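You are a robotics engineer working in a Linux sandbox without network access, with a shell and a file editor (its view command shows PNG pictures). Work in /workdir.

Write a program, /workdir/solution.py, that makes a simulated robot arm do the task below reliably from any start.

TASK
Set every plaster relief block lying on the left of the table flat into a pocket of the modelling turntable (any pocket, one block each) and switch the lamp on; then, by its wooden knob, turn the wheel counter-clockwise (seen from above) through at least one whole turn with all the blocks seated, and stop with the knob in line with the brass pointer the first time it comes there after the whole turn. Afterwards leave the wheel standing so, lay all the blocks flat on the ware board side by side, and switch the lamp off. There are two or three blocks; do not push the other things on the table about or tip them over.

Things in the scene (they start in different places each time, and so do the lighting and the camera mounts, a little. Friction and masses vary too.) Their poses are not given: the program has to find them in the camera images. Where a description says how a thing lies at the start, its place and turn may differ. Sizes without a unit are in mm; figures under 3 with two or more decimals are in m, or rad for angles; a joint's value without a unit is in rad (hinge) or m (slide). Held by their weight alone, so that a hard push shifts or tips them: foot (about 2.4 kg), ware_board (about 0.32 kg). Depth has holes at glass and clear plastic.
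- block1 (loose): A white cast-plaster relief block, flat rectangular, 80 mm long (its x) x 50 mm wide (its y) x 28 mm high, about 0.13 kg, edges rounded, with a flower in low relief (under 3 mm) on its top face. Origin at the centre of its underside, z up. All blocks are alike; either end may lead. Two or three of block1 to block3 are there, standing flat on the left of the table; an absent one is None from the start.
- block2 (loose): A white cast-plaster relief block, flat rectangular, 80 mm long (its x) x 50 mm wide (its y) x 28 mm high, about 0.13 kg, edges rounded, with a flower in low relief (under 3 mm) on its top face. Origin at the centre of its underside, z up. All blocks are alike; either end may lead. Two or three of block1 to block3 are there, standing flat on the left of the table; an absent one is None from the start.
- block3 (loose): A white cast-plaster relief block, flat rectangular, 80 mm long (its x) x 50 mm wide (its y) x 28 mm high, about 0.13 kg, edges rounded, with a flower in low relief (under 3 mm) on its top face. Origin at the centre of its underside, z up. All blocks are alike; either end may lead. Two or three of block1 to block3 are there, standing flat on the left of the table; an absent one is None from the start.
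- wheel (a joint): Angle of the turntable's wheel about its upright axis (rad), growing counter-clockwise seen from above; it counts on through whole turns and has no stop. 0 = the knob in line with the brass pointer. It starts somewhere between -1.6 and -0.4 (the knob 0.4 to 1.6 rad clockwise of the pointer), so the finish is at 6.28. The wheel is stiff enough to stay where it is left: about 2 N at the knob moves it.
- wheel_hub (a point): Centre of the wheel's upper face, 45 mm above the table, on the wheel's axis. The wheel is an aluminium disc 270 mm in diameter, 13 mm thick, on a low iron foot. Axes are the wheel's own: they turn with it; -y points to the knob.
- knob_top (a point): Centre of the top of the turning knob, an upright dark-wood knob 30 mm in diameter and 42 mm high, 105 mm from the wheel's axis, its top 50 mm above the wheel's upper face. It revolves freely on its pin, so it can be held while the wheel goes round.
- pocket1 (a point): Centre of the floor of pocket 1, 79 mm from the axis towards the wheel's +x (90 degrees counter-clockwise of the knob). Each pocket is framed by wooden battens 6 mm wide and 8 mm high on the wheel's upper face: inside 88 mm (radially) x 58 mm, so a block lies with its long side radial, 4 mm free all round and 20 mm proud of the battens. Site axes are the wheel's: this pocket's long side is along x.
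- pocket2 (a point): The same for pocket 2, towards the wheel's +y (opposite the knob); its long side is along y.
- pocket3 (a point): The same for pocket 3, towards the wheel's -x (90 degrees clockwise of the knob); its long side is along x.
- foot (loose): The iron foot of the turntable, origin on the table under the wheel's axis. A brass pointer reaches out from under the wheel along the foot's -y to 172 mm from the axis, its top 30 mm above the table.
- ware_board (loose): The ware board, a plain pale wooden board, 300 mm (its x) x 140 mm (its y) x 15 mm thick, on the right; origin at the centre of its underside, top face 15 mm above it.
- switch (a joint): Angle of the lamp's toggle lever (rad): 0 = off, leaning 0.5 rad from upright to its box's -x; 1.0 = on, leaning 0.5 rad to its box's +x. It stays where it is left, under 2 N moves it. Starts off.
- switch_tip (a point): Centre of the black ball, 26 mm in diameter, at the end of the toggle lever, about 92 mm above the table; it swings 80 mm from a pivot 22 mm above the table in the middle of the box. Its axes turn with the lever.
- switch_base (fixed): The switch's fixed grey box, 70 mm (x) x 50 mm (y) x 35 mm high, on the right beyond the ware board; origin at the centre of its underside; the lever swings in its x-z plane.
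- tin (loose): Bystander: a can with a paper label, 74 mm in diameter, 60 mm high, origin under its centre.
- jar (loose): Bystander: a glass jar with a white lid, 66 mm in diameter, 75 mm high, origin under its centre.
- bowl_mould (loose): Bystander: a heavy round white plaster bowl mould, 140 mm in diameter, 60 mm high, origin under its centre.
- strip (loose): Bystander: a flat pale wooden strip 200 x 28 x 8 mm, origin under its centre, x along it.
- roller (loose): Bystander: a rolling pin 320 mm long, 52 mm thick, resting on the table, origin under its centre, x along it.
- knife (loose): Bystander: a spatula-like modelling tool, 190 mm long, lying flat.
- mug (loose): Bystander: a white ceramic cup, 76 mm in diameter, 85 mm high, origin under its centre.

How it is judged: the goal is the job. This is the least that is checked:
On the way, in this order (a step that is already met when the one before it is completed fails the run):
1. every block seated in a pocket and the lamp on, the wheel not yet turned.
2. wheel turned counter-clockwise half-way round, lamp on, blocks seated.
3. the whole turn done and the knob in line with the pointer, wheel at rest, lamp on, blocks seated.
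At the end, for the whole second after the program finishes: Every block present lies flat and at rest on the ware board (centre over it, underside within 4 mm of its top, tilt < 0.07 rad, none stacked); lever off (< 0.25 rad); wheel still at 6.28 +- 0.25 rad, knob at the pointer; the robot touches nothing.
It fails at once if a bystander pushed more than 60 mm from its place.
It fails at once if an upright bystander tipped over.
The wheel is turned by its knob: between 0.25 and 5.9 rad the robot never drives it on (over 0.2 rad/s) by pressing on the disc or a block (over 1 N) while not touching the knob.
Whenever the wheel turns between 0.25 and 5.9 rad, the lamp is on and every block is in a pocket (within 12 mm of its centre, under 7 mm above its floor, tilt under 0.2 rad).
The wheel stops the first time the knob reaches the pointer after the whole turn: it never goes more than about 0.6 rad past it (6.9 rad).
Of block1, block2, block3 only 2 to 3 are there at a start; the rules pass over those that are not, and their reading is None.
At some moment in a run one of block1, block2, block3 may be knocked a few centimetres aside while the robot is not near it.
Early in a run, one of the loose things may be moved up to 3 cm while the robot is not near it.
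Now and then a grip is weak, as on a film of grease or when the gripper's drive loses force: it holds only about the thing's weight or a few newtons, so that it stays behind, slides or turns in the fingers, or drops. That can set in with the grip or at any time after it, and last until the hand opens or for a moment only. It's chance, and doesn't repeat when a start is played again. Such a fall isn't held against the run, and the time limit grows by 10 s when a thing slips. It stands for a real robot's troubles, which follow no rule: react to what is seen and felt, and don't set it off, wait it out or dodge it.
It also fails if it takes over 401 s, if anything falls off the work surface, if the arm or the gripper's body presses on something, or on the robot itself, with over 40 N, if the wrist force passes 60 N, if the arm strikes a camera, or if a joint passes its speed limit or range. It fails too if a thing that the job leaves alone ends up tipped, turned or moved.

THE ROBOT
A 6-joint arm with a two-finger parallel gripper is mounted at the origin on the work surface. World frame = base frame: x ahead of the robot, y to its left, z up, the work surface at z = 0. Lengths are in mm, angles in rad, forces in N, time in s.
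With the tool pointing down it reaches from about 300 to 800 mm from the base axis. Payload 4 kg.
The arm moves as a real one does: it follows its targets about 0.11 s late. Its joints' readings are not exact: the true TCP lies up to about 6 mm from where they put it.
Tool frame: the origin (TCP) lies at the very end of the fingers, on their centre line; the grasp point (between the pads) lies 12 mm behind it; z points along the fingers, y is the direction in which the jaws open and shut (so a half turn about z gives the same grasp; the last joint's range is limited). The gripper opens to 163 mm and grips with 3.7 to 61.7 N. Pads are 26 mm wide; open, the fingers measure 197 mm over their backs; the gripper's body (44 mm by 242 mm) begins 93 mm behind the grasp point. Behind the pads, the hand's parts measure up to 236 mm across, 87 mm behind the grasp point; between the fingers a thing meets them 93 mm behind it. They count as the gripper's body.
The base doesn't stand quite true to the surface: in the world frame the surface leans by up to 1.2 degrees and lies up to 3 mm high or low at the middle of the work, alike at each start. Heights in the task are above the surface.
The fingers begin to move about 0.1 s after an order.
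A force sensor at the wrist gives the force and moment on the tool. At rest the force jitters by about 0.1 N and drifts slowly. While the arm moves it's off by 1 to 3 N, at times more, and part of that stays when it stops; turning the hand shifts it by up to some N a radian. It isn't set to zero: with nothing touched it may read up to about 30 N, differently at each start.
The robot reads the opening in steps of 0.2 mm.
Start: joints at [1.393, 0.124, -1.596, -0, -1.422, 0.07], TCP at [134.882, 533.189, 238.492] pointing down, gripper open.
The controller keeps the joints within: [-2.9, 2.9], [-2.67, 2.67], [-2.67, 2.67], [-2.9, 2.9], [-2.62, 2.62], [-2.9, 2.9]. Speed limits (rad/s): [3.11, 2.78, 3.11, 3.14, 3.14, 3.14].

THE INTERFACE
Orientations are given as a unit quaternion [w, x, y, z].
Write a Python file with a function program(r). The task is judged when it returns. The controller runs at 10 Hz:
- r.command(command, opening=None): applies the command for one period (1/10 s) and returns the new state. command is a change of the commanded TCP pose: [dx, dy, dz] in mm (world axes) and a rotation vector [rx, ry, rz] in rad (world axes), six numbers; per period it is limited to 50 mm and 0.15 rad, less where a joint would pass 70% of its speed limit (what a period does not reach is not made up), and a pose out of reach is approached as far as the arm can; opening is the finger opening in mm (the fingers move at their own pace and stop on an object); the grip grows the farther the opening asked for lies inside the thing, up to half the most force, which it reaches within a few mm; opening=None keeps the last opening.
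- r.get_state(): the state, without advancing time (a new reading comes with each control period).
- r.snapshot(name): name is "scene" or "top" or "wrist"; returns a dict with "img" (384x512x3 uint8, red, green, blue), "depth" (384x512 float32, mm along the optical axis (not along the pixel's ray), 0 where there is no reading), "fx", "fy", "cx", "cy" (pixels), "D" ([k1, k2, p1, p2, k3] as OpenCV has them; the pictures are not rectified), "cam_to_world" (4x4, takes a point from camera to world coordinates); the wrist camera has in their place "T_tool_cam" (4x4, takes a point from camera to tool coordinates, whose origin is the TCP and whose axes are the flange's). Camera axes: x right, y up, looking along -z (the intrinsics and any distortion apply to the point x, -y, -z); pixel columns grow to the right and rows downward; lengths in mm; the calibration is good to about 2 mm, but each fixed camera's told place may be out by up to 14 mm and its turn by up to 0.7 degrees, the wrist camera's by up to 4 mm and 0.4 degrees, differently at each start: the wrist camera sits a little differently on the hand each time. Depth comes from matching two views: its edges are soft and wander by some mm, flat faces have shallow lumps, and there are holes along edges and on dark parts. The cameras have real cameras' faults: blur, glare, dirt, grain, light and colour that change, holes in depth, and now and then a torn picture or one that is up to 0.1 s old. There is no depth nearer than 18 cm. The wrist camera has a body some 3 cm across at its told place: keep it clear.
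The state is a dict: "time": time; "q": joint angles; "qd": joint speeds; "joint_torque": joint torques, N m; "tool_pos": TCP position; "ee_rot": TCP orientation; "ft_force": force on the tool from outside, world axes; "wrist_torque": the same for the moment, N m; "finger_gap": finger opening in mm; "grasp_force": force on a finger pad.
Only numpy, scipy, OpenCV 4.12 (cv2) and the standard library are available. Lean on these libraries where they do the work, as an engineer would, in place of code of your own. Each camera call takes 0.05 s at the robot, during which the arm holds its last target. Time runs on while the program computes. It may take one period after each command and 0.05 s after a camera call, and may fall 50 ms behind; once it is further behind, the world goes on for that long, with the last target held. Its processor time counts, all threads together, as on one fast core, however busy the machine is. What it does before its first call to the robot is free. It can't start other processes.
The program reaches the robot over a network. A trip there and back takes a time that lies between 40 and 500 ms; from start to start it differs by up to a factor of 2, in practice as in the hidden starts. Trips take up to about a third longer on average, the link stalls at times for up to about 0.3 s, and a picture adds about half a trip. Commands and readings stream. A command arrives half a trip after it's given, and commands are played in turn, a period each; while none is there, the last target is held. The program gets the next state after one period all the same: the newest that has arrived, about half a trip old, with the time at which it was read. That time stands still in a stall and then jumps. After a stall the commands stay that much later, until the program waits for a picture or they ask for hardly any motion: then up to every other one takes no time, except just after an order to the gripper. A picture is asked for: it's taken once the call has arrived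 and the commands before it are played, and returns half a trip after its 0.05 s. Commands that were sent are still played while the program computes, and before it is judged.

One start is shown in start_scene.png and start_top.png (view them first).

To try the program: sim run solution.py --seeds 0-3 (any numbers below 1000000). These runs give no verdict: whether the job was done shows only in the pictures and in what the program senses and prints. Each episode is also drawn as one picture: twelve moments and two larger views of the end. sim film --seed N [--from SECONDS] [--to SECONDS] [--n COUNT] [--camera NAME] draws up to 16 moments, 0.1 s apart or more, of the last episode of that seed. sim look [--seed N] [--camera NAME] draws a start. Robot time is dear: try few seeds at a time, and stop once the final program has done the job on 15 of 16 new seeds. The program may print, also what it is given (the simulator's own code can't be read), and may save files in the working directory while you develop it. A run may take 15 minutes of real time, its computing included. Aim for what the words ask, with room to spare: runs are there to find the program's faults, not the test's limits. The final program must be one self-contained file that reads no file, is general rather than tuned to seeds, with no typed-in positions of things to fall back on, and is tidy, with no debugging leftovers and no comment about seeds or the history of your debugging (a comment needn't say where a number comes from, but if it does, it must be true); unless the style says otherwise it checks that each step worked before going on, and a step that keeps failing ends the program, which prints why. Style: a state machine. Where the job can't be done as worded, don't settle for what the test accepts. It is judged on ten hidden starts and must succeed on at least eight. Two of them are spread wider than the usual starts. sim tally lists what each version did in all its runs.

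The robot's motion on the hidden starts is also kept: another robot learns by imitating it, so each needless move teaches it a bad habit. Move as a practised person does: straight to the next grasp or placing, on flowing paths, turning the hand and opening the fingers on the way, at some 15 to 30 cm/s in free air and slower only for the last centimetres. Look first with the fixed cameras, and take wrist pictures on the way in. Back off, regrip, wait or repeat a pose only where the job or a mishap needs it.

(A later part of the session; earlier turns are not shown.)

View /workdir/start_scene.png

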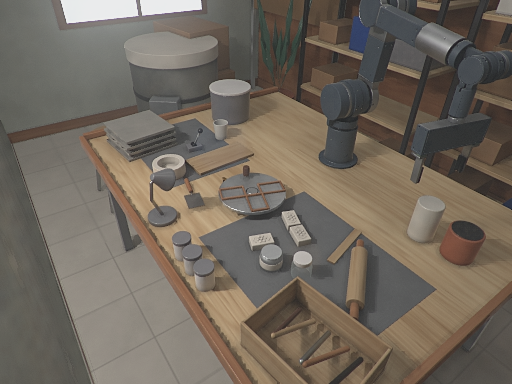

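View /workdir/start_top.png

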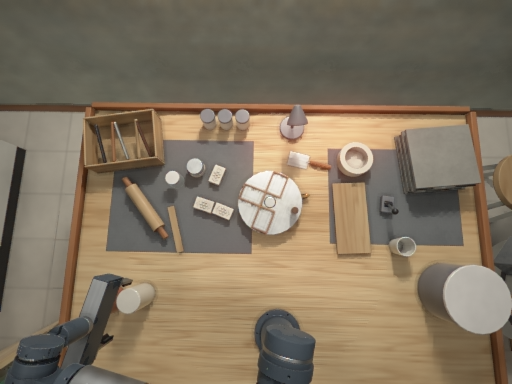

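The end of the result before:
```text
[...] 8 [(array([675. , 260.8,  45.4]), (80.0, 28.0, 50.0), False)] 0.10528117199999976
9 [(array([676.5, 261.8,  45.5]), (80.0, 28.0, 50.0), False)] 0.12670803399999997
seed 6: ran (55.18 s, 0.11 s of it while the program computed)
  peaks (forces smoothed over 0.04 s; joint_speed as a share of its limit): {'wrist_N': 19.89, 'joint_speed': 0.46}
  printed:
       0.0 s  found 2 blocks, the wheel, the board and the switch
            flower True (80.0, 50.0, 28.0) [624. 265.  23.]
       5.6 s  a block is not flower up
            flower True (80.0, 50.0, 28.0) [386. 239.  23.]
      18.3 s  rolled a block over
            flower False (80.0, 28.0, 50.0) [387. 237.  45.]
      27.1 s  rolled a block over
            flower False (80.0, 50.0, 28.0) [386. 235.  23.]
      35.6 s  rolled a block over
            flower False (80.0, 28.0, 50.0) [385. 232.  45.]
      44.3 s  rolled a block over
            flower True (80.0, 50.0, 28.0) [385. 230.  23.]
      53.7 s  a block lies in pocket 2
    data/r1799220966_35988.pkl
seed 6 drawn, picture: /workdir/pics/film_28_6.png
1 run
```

```bash
cd /workdir; sim run dev/drop.py --seeds 8-11 | grep -v "knob err"
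```

```text
seed 8: ran (116.14 s, 0.7 s of it while the program computed)
  peaks (forces smoothed over 0.04 s; joint_speed as a share of its limit): {'wrist_N': 28.16, 'joint_speed': 0.45}
  printed:
       0.0 s  found 3 blocks, the wheel, the board and the switch
       9.5 s  a block lies in pocket 3
            FORCED DROP [568. 166. 110.]
      15.5 s  a block slipped out of the fingers
            FORCED DROP [520. 134. 126.]
      23.7 s  a block slipped out of the fingers
      27.6 s  a block is not flower up
            FORCED DROP [362. 298. 104.]
      30.6 s  a block slipped out of the fingers
      40.5 s  a block lies in pocket 2
            FORCED DROP [512. 475. 103.]
      47.5 s  a block slipped out of the fingers
      56.3 s  a block lies in pocket 1
      63.0 s  the lamp is on
            centre [582.1 111.4] angle -1.57
      76.7 s  the knob stands at the pointer
      85.5 s  a block did not go down cleanly
      87.2 s  the block lies well after all
      97.1 s  a block lies on the board
     107.1 s  a block lies on the board
     112.6 s  the lamp is off
     114.3 s  the job is done
    data/r1799221188_35805.pkl
seed 9: ran (165.21 s, 1.34 s of it while the program computed)
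  peaks (forces smoothed over 0.04 s; joint_speed as a share of its limit): {'wrist_N': 22.04, 'joint_speed': 0.47}
  printed:
       0.0 s  found 3 blocks, the wheel, the board and the switch
       9.2 s  a block lies in pocket 3
            FORCED DROP [560. 101. 110.]
      15.5 s  a block slipped out of the fingers
      24.2 s  a block lies in pocket 2
      32.8 s  a block lies in pocket 1
      39.6 s  the lamp is on
            centre [604.2  15.9] angle -0.74
      52.1 s  the knob stands at the pointer
      60.3 s  a block lies on the board
      69.3 s  a block lies on the board
            FORCED DROP [657. -12. 116.]
      75.4 s  a block slipped out of the fingers
      77.3 s  a block is not where it was
      82.2 s  a block is not flower up
      95.8 s  rolled a block over
     104.4 s  rolled a block over
     113.2 s  rolled a block over
            FORCED DROP [420.  33.  87.]
     120.3 s  a block slipped out of the fingers
            FORCED DROP [ 486. -278.   88.]
     129.2 s  the place for a block is not free
     129.4 s  a block slipped out of the fingers
     137.0 s  a block slipped out of the fingers
     143.6 s  the place for a block is not free
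     155.7 s  a block lies on the board
     161.7 s  the lamp is off
     163.5 s  the job is done
    data/r1799221301_34167.pkl
seed 10: ran (103.77 s, 0.75 s of it while the program computed)
  peaks (forces smoothed over 0.04 s; joint_speed as a share of its limit): {'wrist_N': 15.94, 'joint_speed': 0.34}
  printed:
       0.0 s  found 3 blocks, the wheel, the board and the switch
            FORCED DROP [447. 272.  67.]
       6.8 s  a block slipped out of the fingers
            FORCED DROP [475. 255.  68.]
      12.2 s  a block slipped out of the fingers
      20.9 s  a block lies in pocket 3
            FORCED DROP [635. -27. 115.]
      28.2 s  the place for a block is not free
      28.4 s  a block slipped out of the fingers
            FORCED DROP [627. -33. 116.]
      34.5 s  the place for a block is not free
      34.9 s  a block slipped out of the fingers
      41.0 s  a block lies in pocket 2
      49.7 s  a block lies in pocket 1
      55.8 s  the lamp is on
            centre [584.4 -47.2] angle -0.98
      68.3 s  the knob stands at the pointer
      76.4 s  a block lies on the board
      86.1 s  a block lies on the board
      95.0 s  a block lies on the board
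     100.3 s  the lamp is off
     102.0 s  the job is done
    data/r1799221166_36363.pkl
seed 11: ran (118.67 s, 0.92 s of it while the program computed)
  peaks (forces smoothed over 0.04 s; joint_speed as a share of its limit): {'wrist_N': 25.04, 'joint_speed': 0.45}
  printed:
       0.0 s  found 3 blocks, the wheel, the board and the switch
            FORCED DROP [407. 336.  65.]
       6.8 s  a block slipped out of the fingers
      17.6 s  a block lies in pocket 3
            FORCED DROP [482. 230. 103.]
      23.5 s  a block slipped out of the fingers
            FORCED DROP [563.  60. 124.]
      30.6 s  a block slipped out of the fingers
      39.1 s  a block lies in pocket 1
            FORCED DROP [645.  82. 117.]
      47.0 s  a block slipped out of the fingers
      56.0 s  a block lies in pocket 2
      63.5 s  the lamp is on
            centre [610.1 104.9] angle -1.43
      77.0 s  the knob stands at the pointer
      86.9 s  a block lies on the board
      97.2 s  a block lies on the board
     108.0 s  a block lies on the board
     115.2 s  the lamp is off
     116.9 s  the job is done
    data/r1799221191_32881.pkl
seed 8 drawn, picture: /workdir/pics/film_32_8.png
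seed 9 drawn, picture: /workdir/pics/film_32_9.png
seed 10 drawn, picture: /workdir/pics/film_32_10.png
seed 11 drawn, picture: /workdir/pics/film_32_11.png
4 run
```

```bash
cd /workdir; cat > dev/a.py <<'E'
from lib import *
log,pics=load(-1)
sheet([p for p in pics if 75<p['state']['time']<81.5 or 128<p['state']['time']<152][:12])
E
python3 dev/a.py
```

View /workdir/dev/m.png

View /workdir/pics/film_32_9.png

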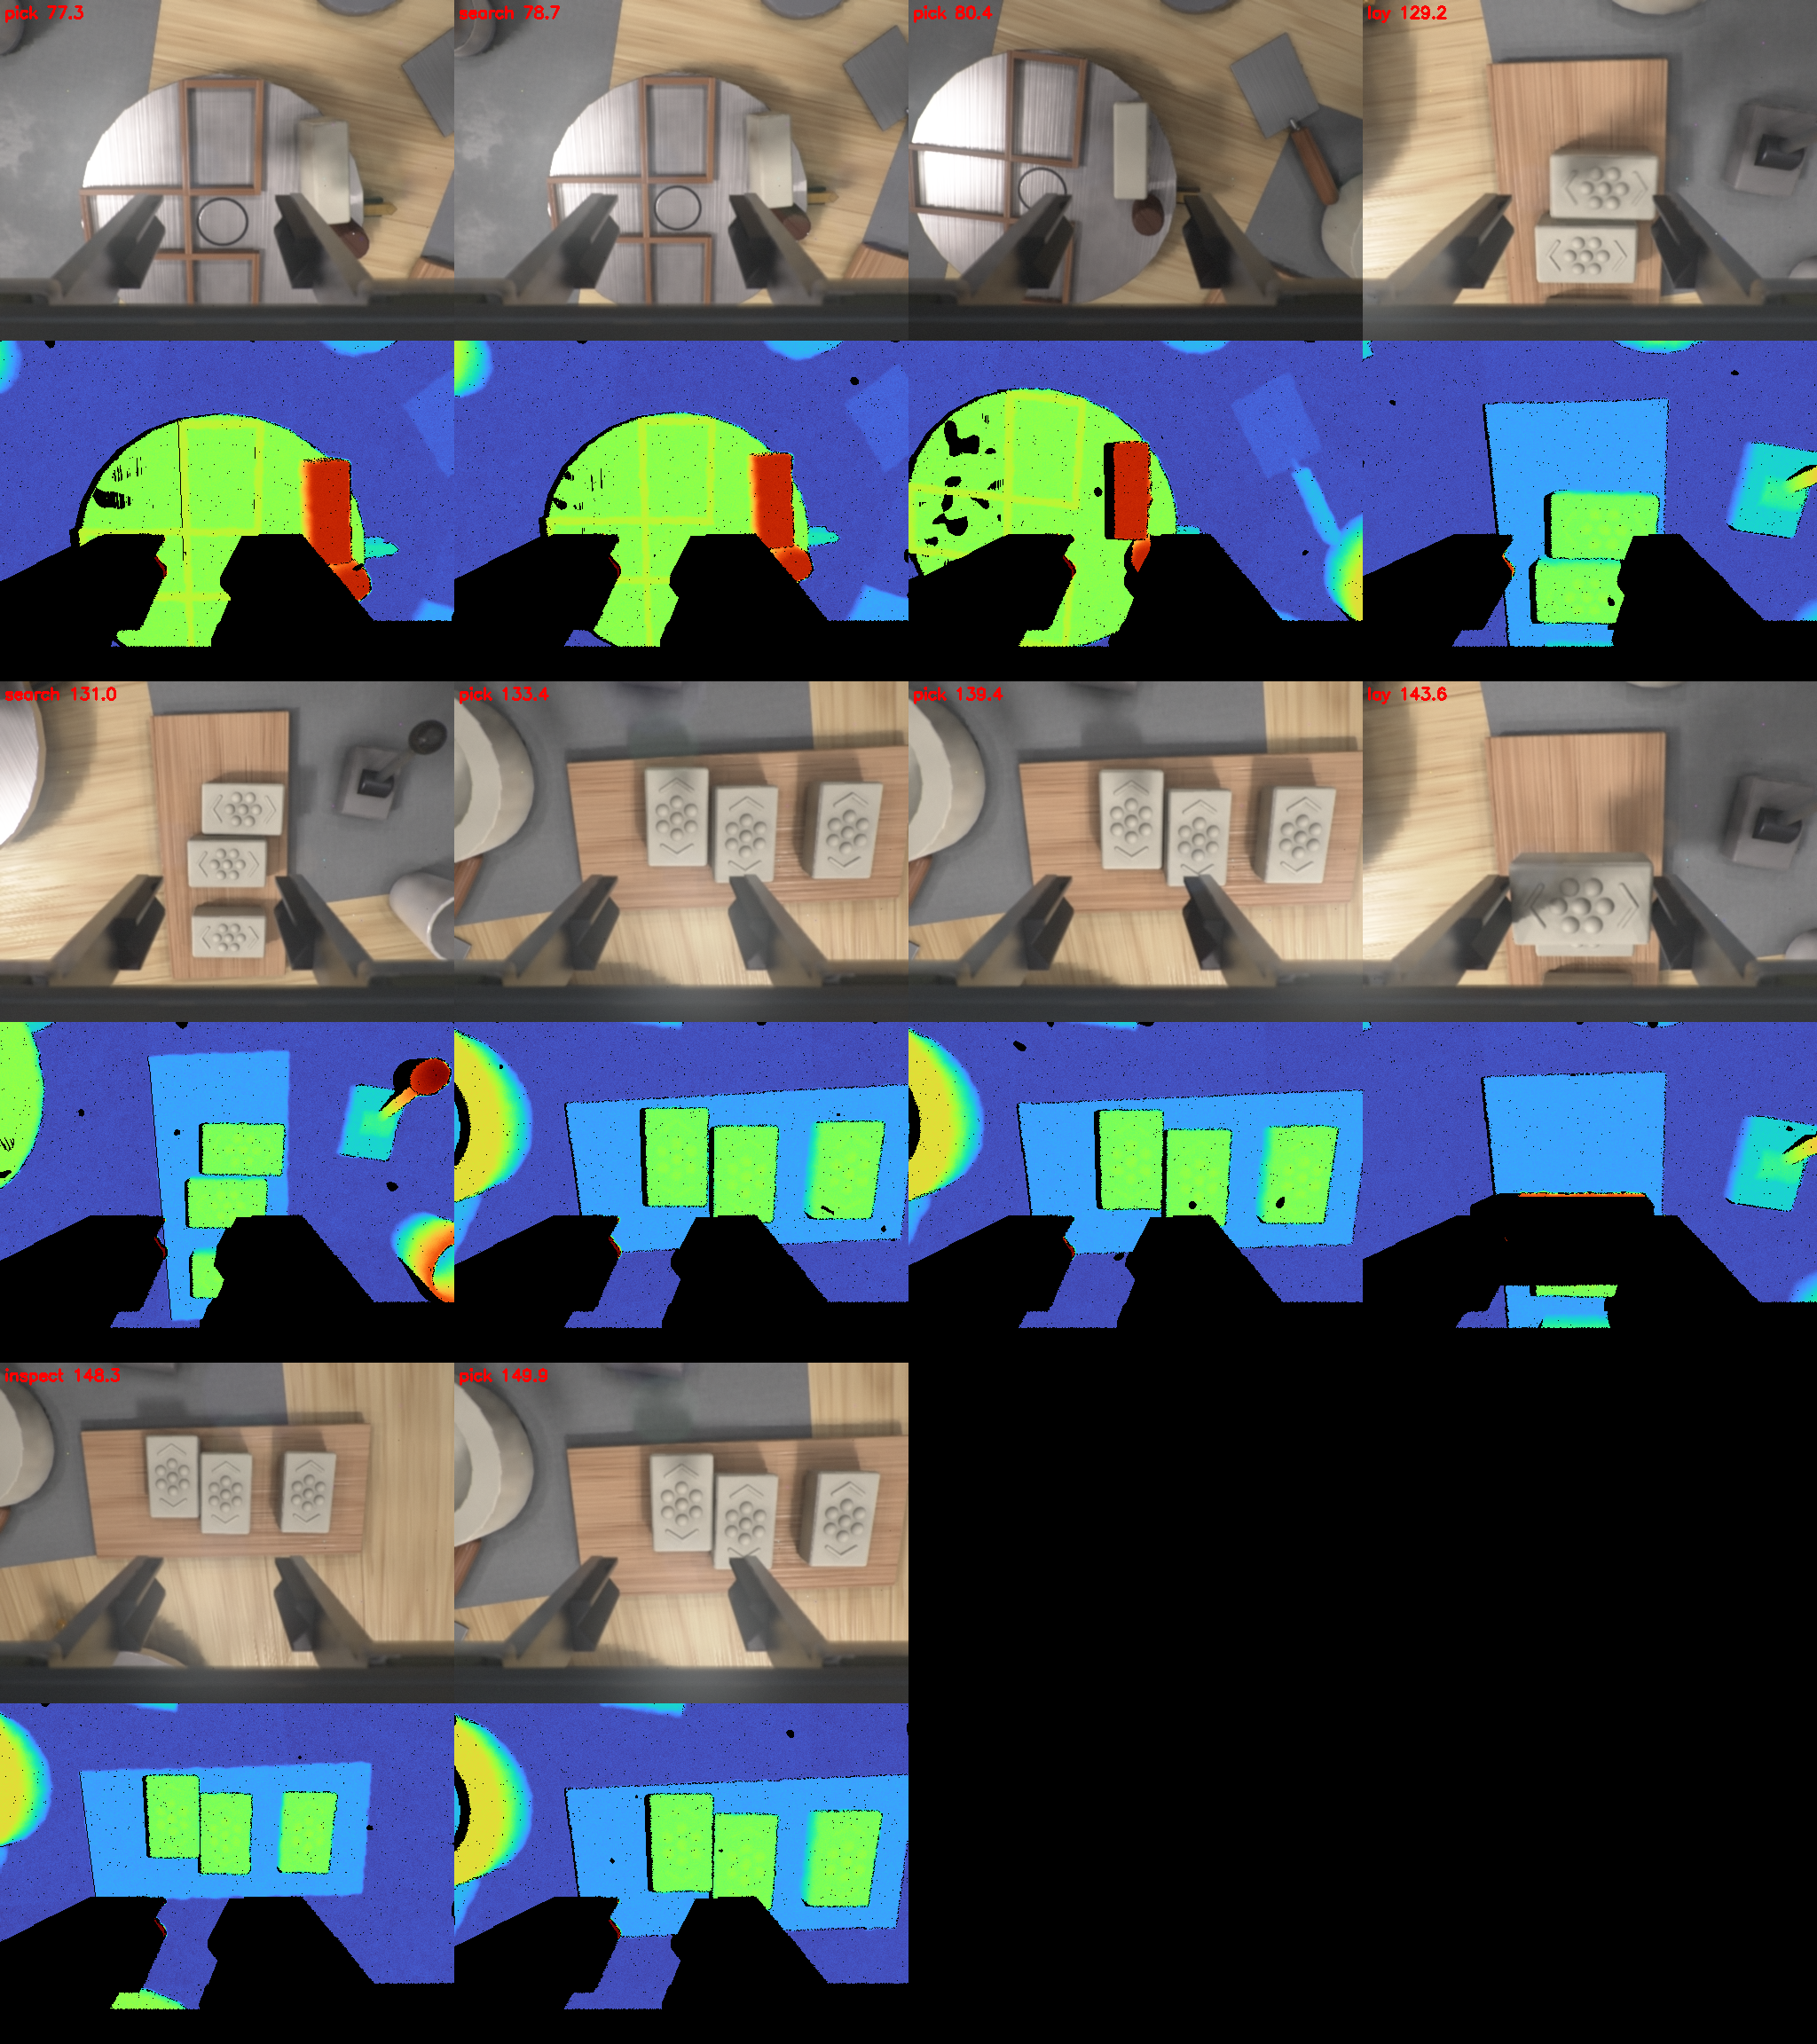

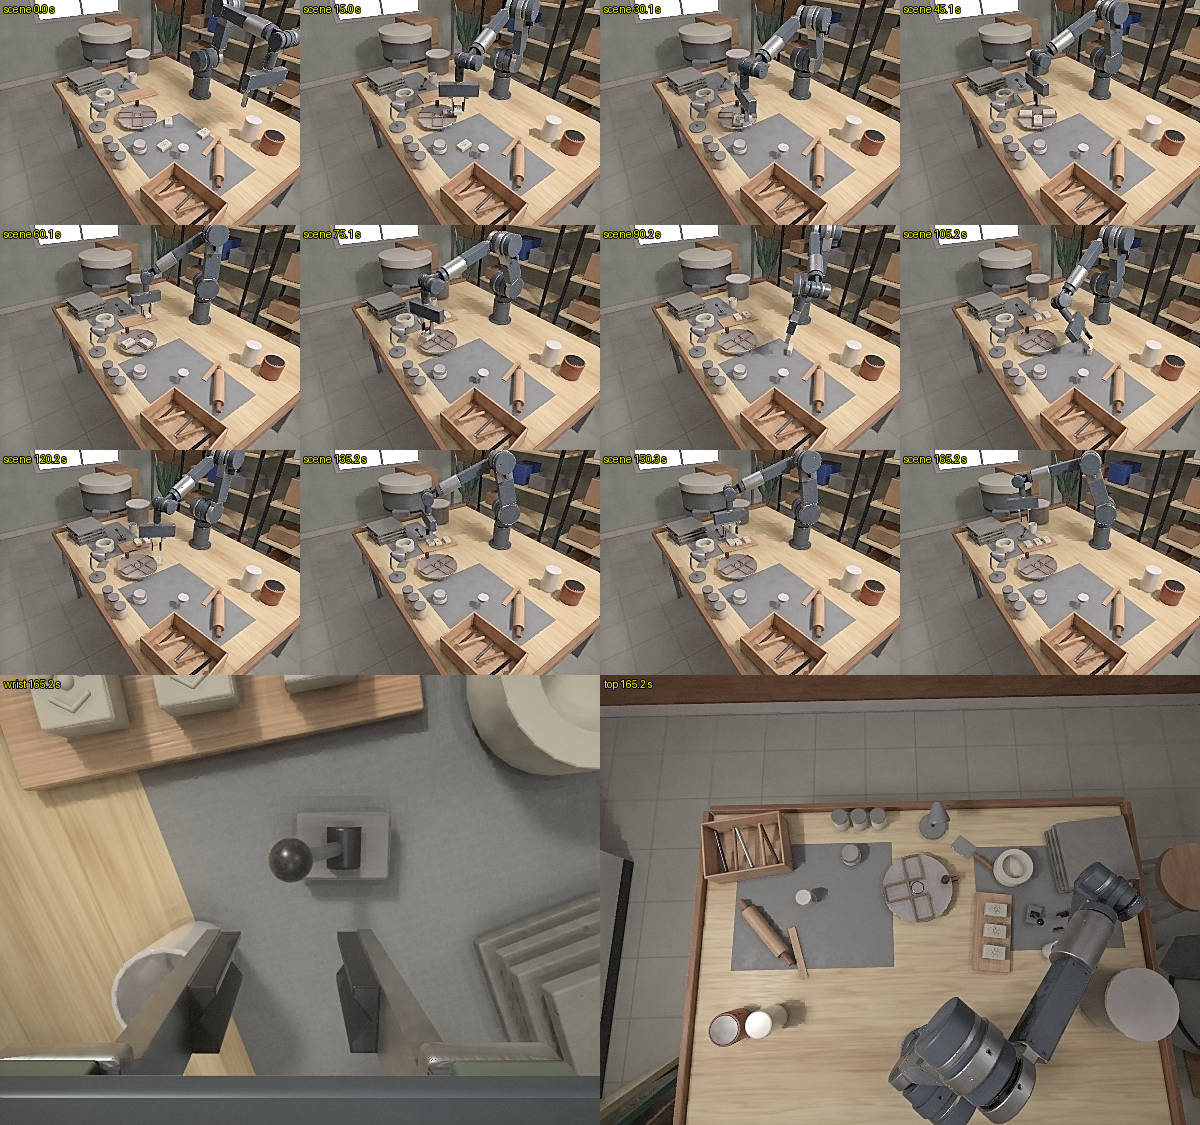

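```bash
cd /workdir; ls data | tail -8; python3 dev/t.py data/r1799221188_35805.pkl '' 80.0 86 | cut -c1-125; cat > dev/a.py <<'E'
from lib import *
o=[]
for f,t in(('data/r1799221188_35805.pkl',84),('data/r1799220603_31700.pkl',77),('data/r1799220378_35260.pkl',57)):
    log,pics=load(f);i=np.argmin([abs(p['state']['time']-t) for p in pics]);o+=pics[i-1:i+1]
    for l in log:
        if t-4<l['time']<t+3 and (np.linalg.norm(l['ft_force']-log[0]['ft_force'])>5 or 1>l['grasp_force']>0):print(f,l['time'],l['tag'][-30:],l['tool_pos'],l['ft_force']-log[0]['ft_force'],l['grasp_force'])
sheet(o,cols=3)
E
python3 dev/a.py
```

View /workdir/dev/m.png

```text
r1799220506_35988.pkl
r1799220603_31700.pkl
r1799220710_33630.pkl
r1799220966_35988.pkl
r1799221166_36363.pkl
r1799221188_35805.pkl
r1799221191_32881.pkl
r1799221301_34167.pkl
80.01 pick/descend/follow/step [504.1 128.   57.3] [503.6 128.2  70.8] [ 0.3  1.7 -1. ] 65.9 0.0
80.08 pick/descend/follow/step [504.1 128.   55.5] [504.1 128.3  67.5] [0.7 1.2 0.1] 65.9 0.0
80.20 pick/descend/follow/step [504.1 128.   55. ] [504.8 128.4  63.7] [-0.7  0.7  0.4] 65.9 0.0
80.30 pick/grip/hold/step [504.1 128.   55. ] [504.7 128.3  60.5] [0.4 0.8 0.4] 65.9 0.0
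80.38 pick/grip/hold/step [504.1 128.   55. ] [504.4 128.2  57.9] [0.3 1.4 0.2] 65.9 0.0
80.51 pick/grip/hold/step [504.1 128.   55. ] [504.1 128.   55.6] [-0.1  0.7 -0.2] 65.9 0.0
80.58 pick/grip/hold/step [504.1 128.   55. ] [504.1 128.   55.3] [ 0.2  0.8 -0.1] 65.7 0.0
80.71 l_to_look/travel/follow/step [504.1 128.   58.1] [504.2 128.   55.3] [-0.2  1.4 -0. ] 49.9 30.8
80.81 l_to_look/travel/follow/step [504.1 128.   63.2] [504.2 128.   55.3] [-0.3  1.   0.1] 49.9 30.8
80.91 l_to_look/travel/follow/step [504.1 128.   71.1] [504.2 128.   55.3] [-0.3  1.  -0. ] 49.9 30.8
81.00 l_to_look/travel/follow/step [502.7 125.8  80.3] [504.2 128.   55.3] [ 0.2  1.1 -0.4] 49.9 13.5
81.08 l_to_look/travel/follow/step [497.6 117.9  86.5] [503.2 127.7  56.1] [ 0.7  1.6 -1.6] 49.9 12.9
81.18 l_to_look/travel/follow/step [489.8 106.   89.6] [501.1 126.9  60.9] [-0.5  1.7 -3.1] 49.6 30.9
81.31 l_to_look/travel/follow/step [479.8  90.6  90.5] [502.  126.5  72.9] [-0.2  0.3 -1.3] 49.6 30.8
81.38 l_to_look/travel/follow/step [468.1  72.6  90.7] [502.3 124.8  80.1] [ 0.3 -0.2 -1.8] 49.6 30.8
81.49 l_to_look/travel/follow/step [455.7  53.6  90.9] [499.7 116.5  90.2] [ 0.4  2.1 -2.1] 49.6 30.8
81.61 l_to_look/travel/follow/step [443.2  34.4  91.1] [488.2 100.7  92.2] [ 0.3 -0.2 -1.2] 49.6 30.8
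81.70 l_to_look/travel/follow/step [430.7  15.2  91.4] [477.3  85.5  92.3] [-0.4  0.3 -1.5] 49.6 30.8
81.80 l_to_look/travel/follow/step [418.3  -3.9  91.6] [464.8  67.2  92.5] [-0.8  1.1 -2. ] 49.6 30.8
81.84 l_to_look/travel/follow/step [405.8 -23.1  91.8] [459.5  59.3  92.6] [-0.7  1.6 -1. ] 49.6 30.8
81.99 l_to_look/travel/follow/step [393.3 -42.2  92.1] [440.9  30.6  93.1] [ 0.  -0.9 -0.6] 49.6 30.8
82.08 l_to_look/travel/follow/step [380.9 -61.4  92.3] [430.   13.1  93.4] [-0.5  0.2 -0.9] 49.6 30.8
82.18 l_to_look/travel/follow/step [368.4 -80.5  92.5] [418.   -6.   93.6] [-0.6  1.7 -0.4] 49.6 30.8
82.31 l_to_look/travel/follow/step [355.9 -99.7  92.8] [402.4 -29.9  93.8] [ 0.6  1.2 -2.4] 49.6 30.8
82.38 l_to_look/travel/follow/step [ 343.5 -118.8   93. ] [393.  -44.3  94. ] [-0.4  1.  -2.2] 49.6 30.8
82.47 l_to_look/travel/follow/step [ 331.  -138.    93.2] [381.6 -61.9  94.2] [ 1.   1.2 -4.1] 49.6 30.8
82.61 l_to_look/travel/follow/step [ 318.5 -157.1   93.5] [365.  -87.5  94.5] [-0.4 -0.  -0.6] 49.6 30.8
82.67 l_to_look/travel/follow/step [ 306.2 -176.1   93.7] [357.8 -98.7  94.6] [ 1.2  0.4 -0.9] 49.6 30.8
82.80 l_to_look/travel/follow/step [ 294.5 -194.1   93.9] [ 341.2 -124.3   95. ] [ 0.6 -0.5 -1.3] 49.6 30.8
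82.89 l_to_look/travel/follow/step [ 284.5 -209.5   94.1] [ 329.8 -141.9   95.2] [ 0.6  0.9 -1.5] 49.6 30.8
82.94 l_to_look/travel/follow/step [ 276.6 -221.5   94.2] [ 323.6 -151.4   95.3] [ 0.1  1.3 -1.6] 49.6 30.8
83.10 l_to_look/travel/follow/step [ 271.  -230.1   94.3] [ 304.1 -181.3   95.7] [ 1.5  2.  -1.7] 49.6 30.8
83.17 l_to_look/travel/follow/step [ 267.7 -235.2   94.4] [ 295.5 -194.5   95.8] [-0.   1.5 -1.8] 49.6 30.8
83.28 l_to_look/travel/follow/step [ 266.3 -237.4   94.4] [ 284.2 -210.7   95.8] [-0.9  0.4 -1.5] 49.6 30.8
83.36 l_to_look/travel/follow/step [ 266.  -237.8   94.4] [ 277.5 -219.4   95.8] [ 1.5  1.6 -0.8] 49.6 30.8
83.50 from_wrist/picture/hold/step [ 266.  -237.8   94.4] [ 268.1 -230.3   94.8] [-0.6  1.5 -1.6] 49.6 30.8
83.61 from_wrist/picture/hold/step [ 266.  -237.8   94.4] [ 265.9 -235.1   94.8] [ 0.4  0.8 -2.2] 49.6 30.8
84.09 er_block/descend/follow/step [ 266.1 -240.6   92.3] [ 266.1 -237.4   94.8] [ 0.5  1.2 -1.8] 49.6 30.8
84.21 er_block/descend/follow/step [ 266.4 -246.2   88.2] [ 266.1 -237.6   94.7] [ 0.4  1.1 -1.8] 49.6 30.8
84.31 er_block/descend/follow/step [ 266.8 -255.3   81.3] [ 266.1 -238.2   94.6] [ 0.7  1.6 -1.1] 49.6 30.8
84.38 er_block/descend/follow/step [ 267.2 -265.1   70.9] [ 266.3 -240.1   93.7] [ 0.8  1.3 -1.4] 49.9 13.6
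84.52 er_block/descend/follow/step [ 267.4 -270.4   58.6] [ 266.5 -247.5   89.1] [ 0.8  2.  -0.4] 49.9 12.3
84.62 er_block/descend/follow/step [ 267.4 -271.4   48.8] [ 266.7 -255.4   82.5] [ 1.5  1.6 -0.4] 49.9 12.3
84.67 er_block/descend/follow/step [ 267.3 -271.4   42.5] [ 266.8 -260.4   77.5] [ 1.1  1.2 -0.3] 49.9 12.3
84.81 er_block/descend/follow/step [ 267.3 -271.4   38.3] [ 266.9 -270.1   62.5] [ 0.1  1.2 -2.1] 49.9 12.3
84.91 er_block/descend/follow/step [ 267.3 -271.4   34.8] [ 267.3 -272.5   52.5] [ 1.4  0.6 -2.6] 49.9 12.3
85.00 er_block/descend/follow/step [ 267.2 -271.4   31.8] [ 268.4 -273.2   46.6] [ 0.9  0.  -2.7] 49.9 12.3
85.08 er_block/descend/follow/step [ 267.2 -271.5   29.9] [ 268.  -272.8   42.7] [ 0.7  1.2 -1.5] 49.9 12.3
85.18 er_block/descend/follow/step [ 267.2 -271.5   29.3] [ 267.7 -272.4   38.4] [ 0.1  1.  -2.4] 49.9 12.3
85.30 y/set_down/release/hold/step [ 267.2 -271.5   29.3] [ 267.6 -272.2   35.1] [ 1.   0.8 -1.7] 49.9 12.3
85.41 y/set_down/release/hold/step [ 267.2 -271.5   29.3] [ 267.7 -272.3   33.1] [-4.6  1.6 26.6] 49.9 13.0
85.52 y/set_down/release/hold/step [ 267.2 -271.5   29.3] [ 267.8 -272.4   32.1] [-7.6  1.4 26.9] 49.9 13.1
85.61 l_to_look/travel/follow/step [ 267.2 -271.5   32.2] [ 268.  -272.5   31.4] [ 0.4  1.3 -0.4] 52.1 0.0
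85.67 l_to_look/travel/follow/step [ 267.2 -271.5   37. ] [ 268.1 -272.5   30.7] [1.1 0.9 1.4] 61.3 0.0
85.79 l_to_look/travel/follow/step [ 267.2 -271.5   44.7] [ 267.4 -271.9   29.9] [ 0.3  1.5 -0. ] 65.7 0.0
85.91 l_to_look/travel/follow/step [ 267.2 -270.6   56.2] [ 267.3 -271.9   29.9] [ 1.1  0.8 -0.3] 65.9 0.0
data/r1799221188_35805.pkl 85.4083 lay/set_down/release/hold/step [ 267.7 -272.3   33.1] [-4.6  1.6 26.6] 12.975736856460571
data/r1799221188_35805.pkl 85.5167 lay/set_down/release/hold/step [ 267.8 -272.4   32.1] [-7.6  1.4 26.9] 13.059330582618713
data/r1799220603_31700.pkl 74.625 vel_to_look/travel/follow/step [627.1 142.7  54.8] [ 1.1  4.7 -3.7] 30.84457039833069
data/r1799220603_31700.pkl 75.9417 vel_to_look/travel/follow/step [541.1 -89.  128. ] [-1.7 -2.7 -4.1] 30.849756002426147
data/r1799220603_31700.pkl 78.6083 lay/set_down/release/hold/step [ 477.3 -304.7   33.7] [-2.8  0.  27. ] 12.449961751699448
data/r1799220603_31700.pkl 78.7167 lay/set_down/release/hold/step [ 477.3 -304.8   32.3] [-9.  -1.  27.9] 13.220249712467194
data/r1799220603_31700.pkl 78.7667 lay/set_down/release/hold/step [ 477.3 -304.8   31.9] [-10.2  -1.7  28.3] 13.318360447883606
data/r1799220378_35260.pkl 54.3333 y/travel_to_look/travel/follow [531.2  61.7  57.3] [ 5.   1.2 -3.8] 30.842517614364624
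data/r1799220378_35260.pkl 58.4083 lay/set_down/release/hold [ 354.2 -292.9   33. ] [-4.3  3.8 25.3] 13.014954775571823
data/r1799220378_35260.pkl 58.4583 lay/set_down/release/hold [ 354.2 -292.9   32.1] [-4.4  0.8 24.1] 13.255161345005035
data/r1799220378_35260.pkl 58.5417 lay/set_down/release/hold [ 354.2 -292.9   31.4] [-6.5  0.3 24.8] 13.267049789428711
```

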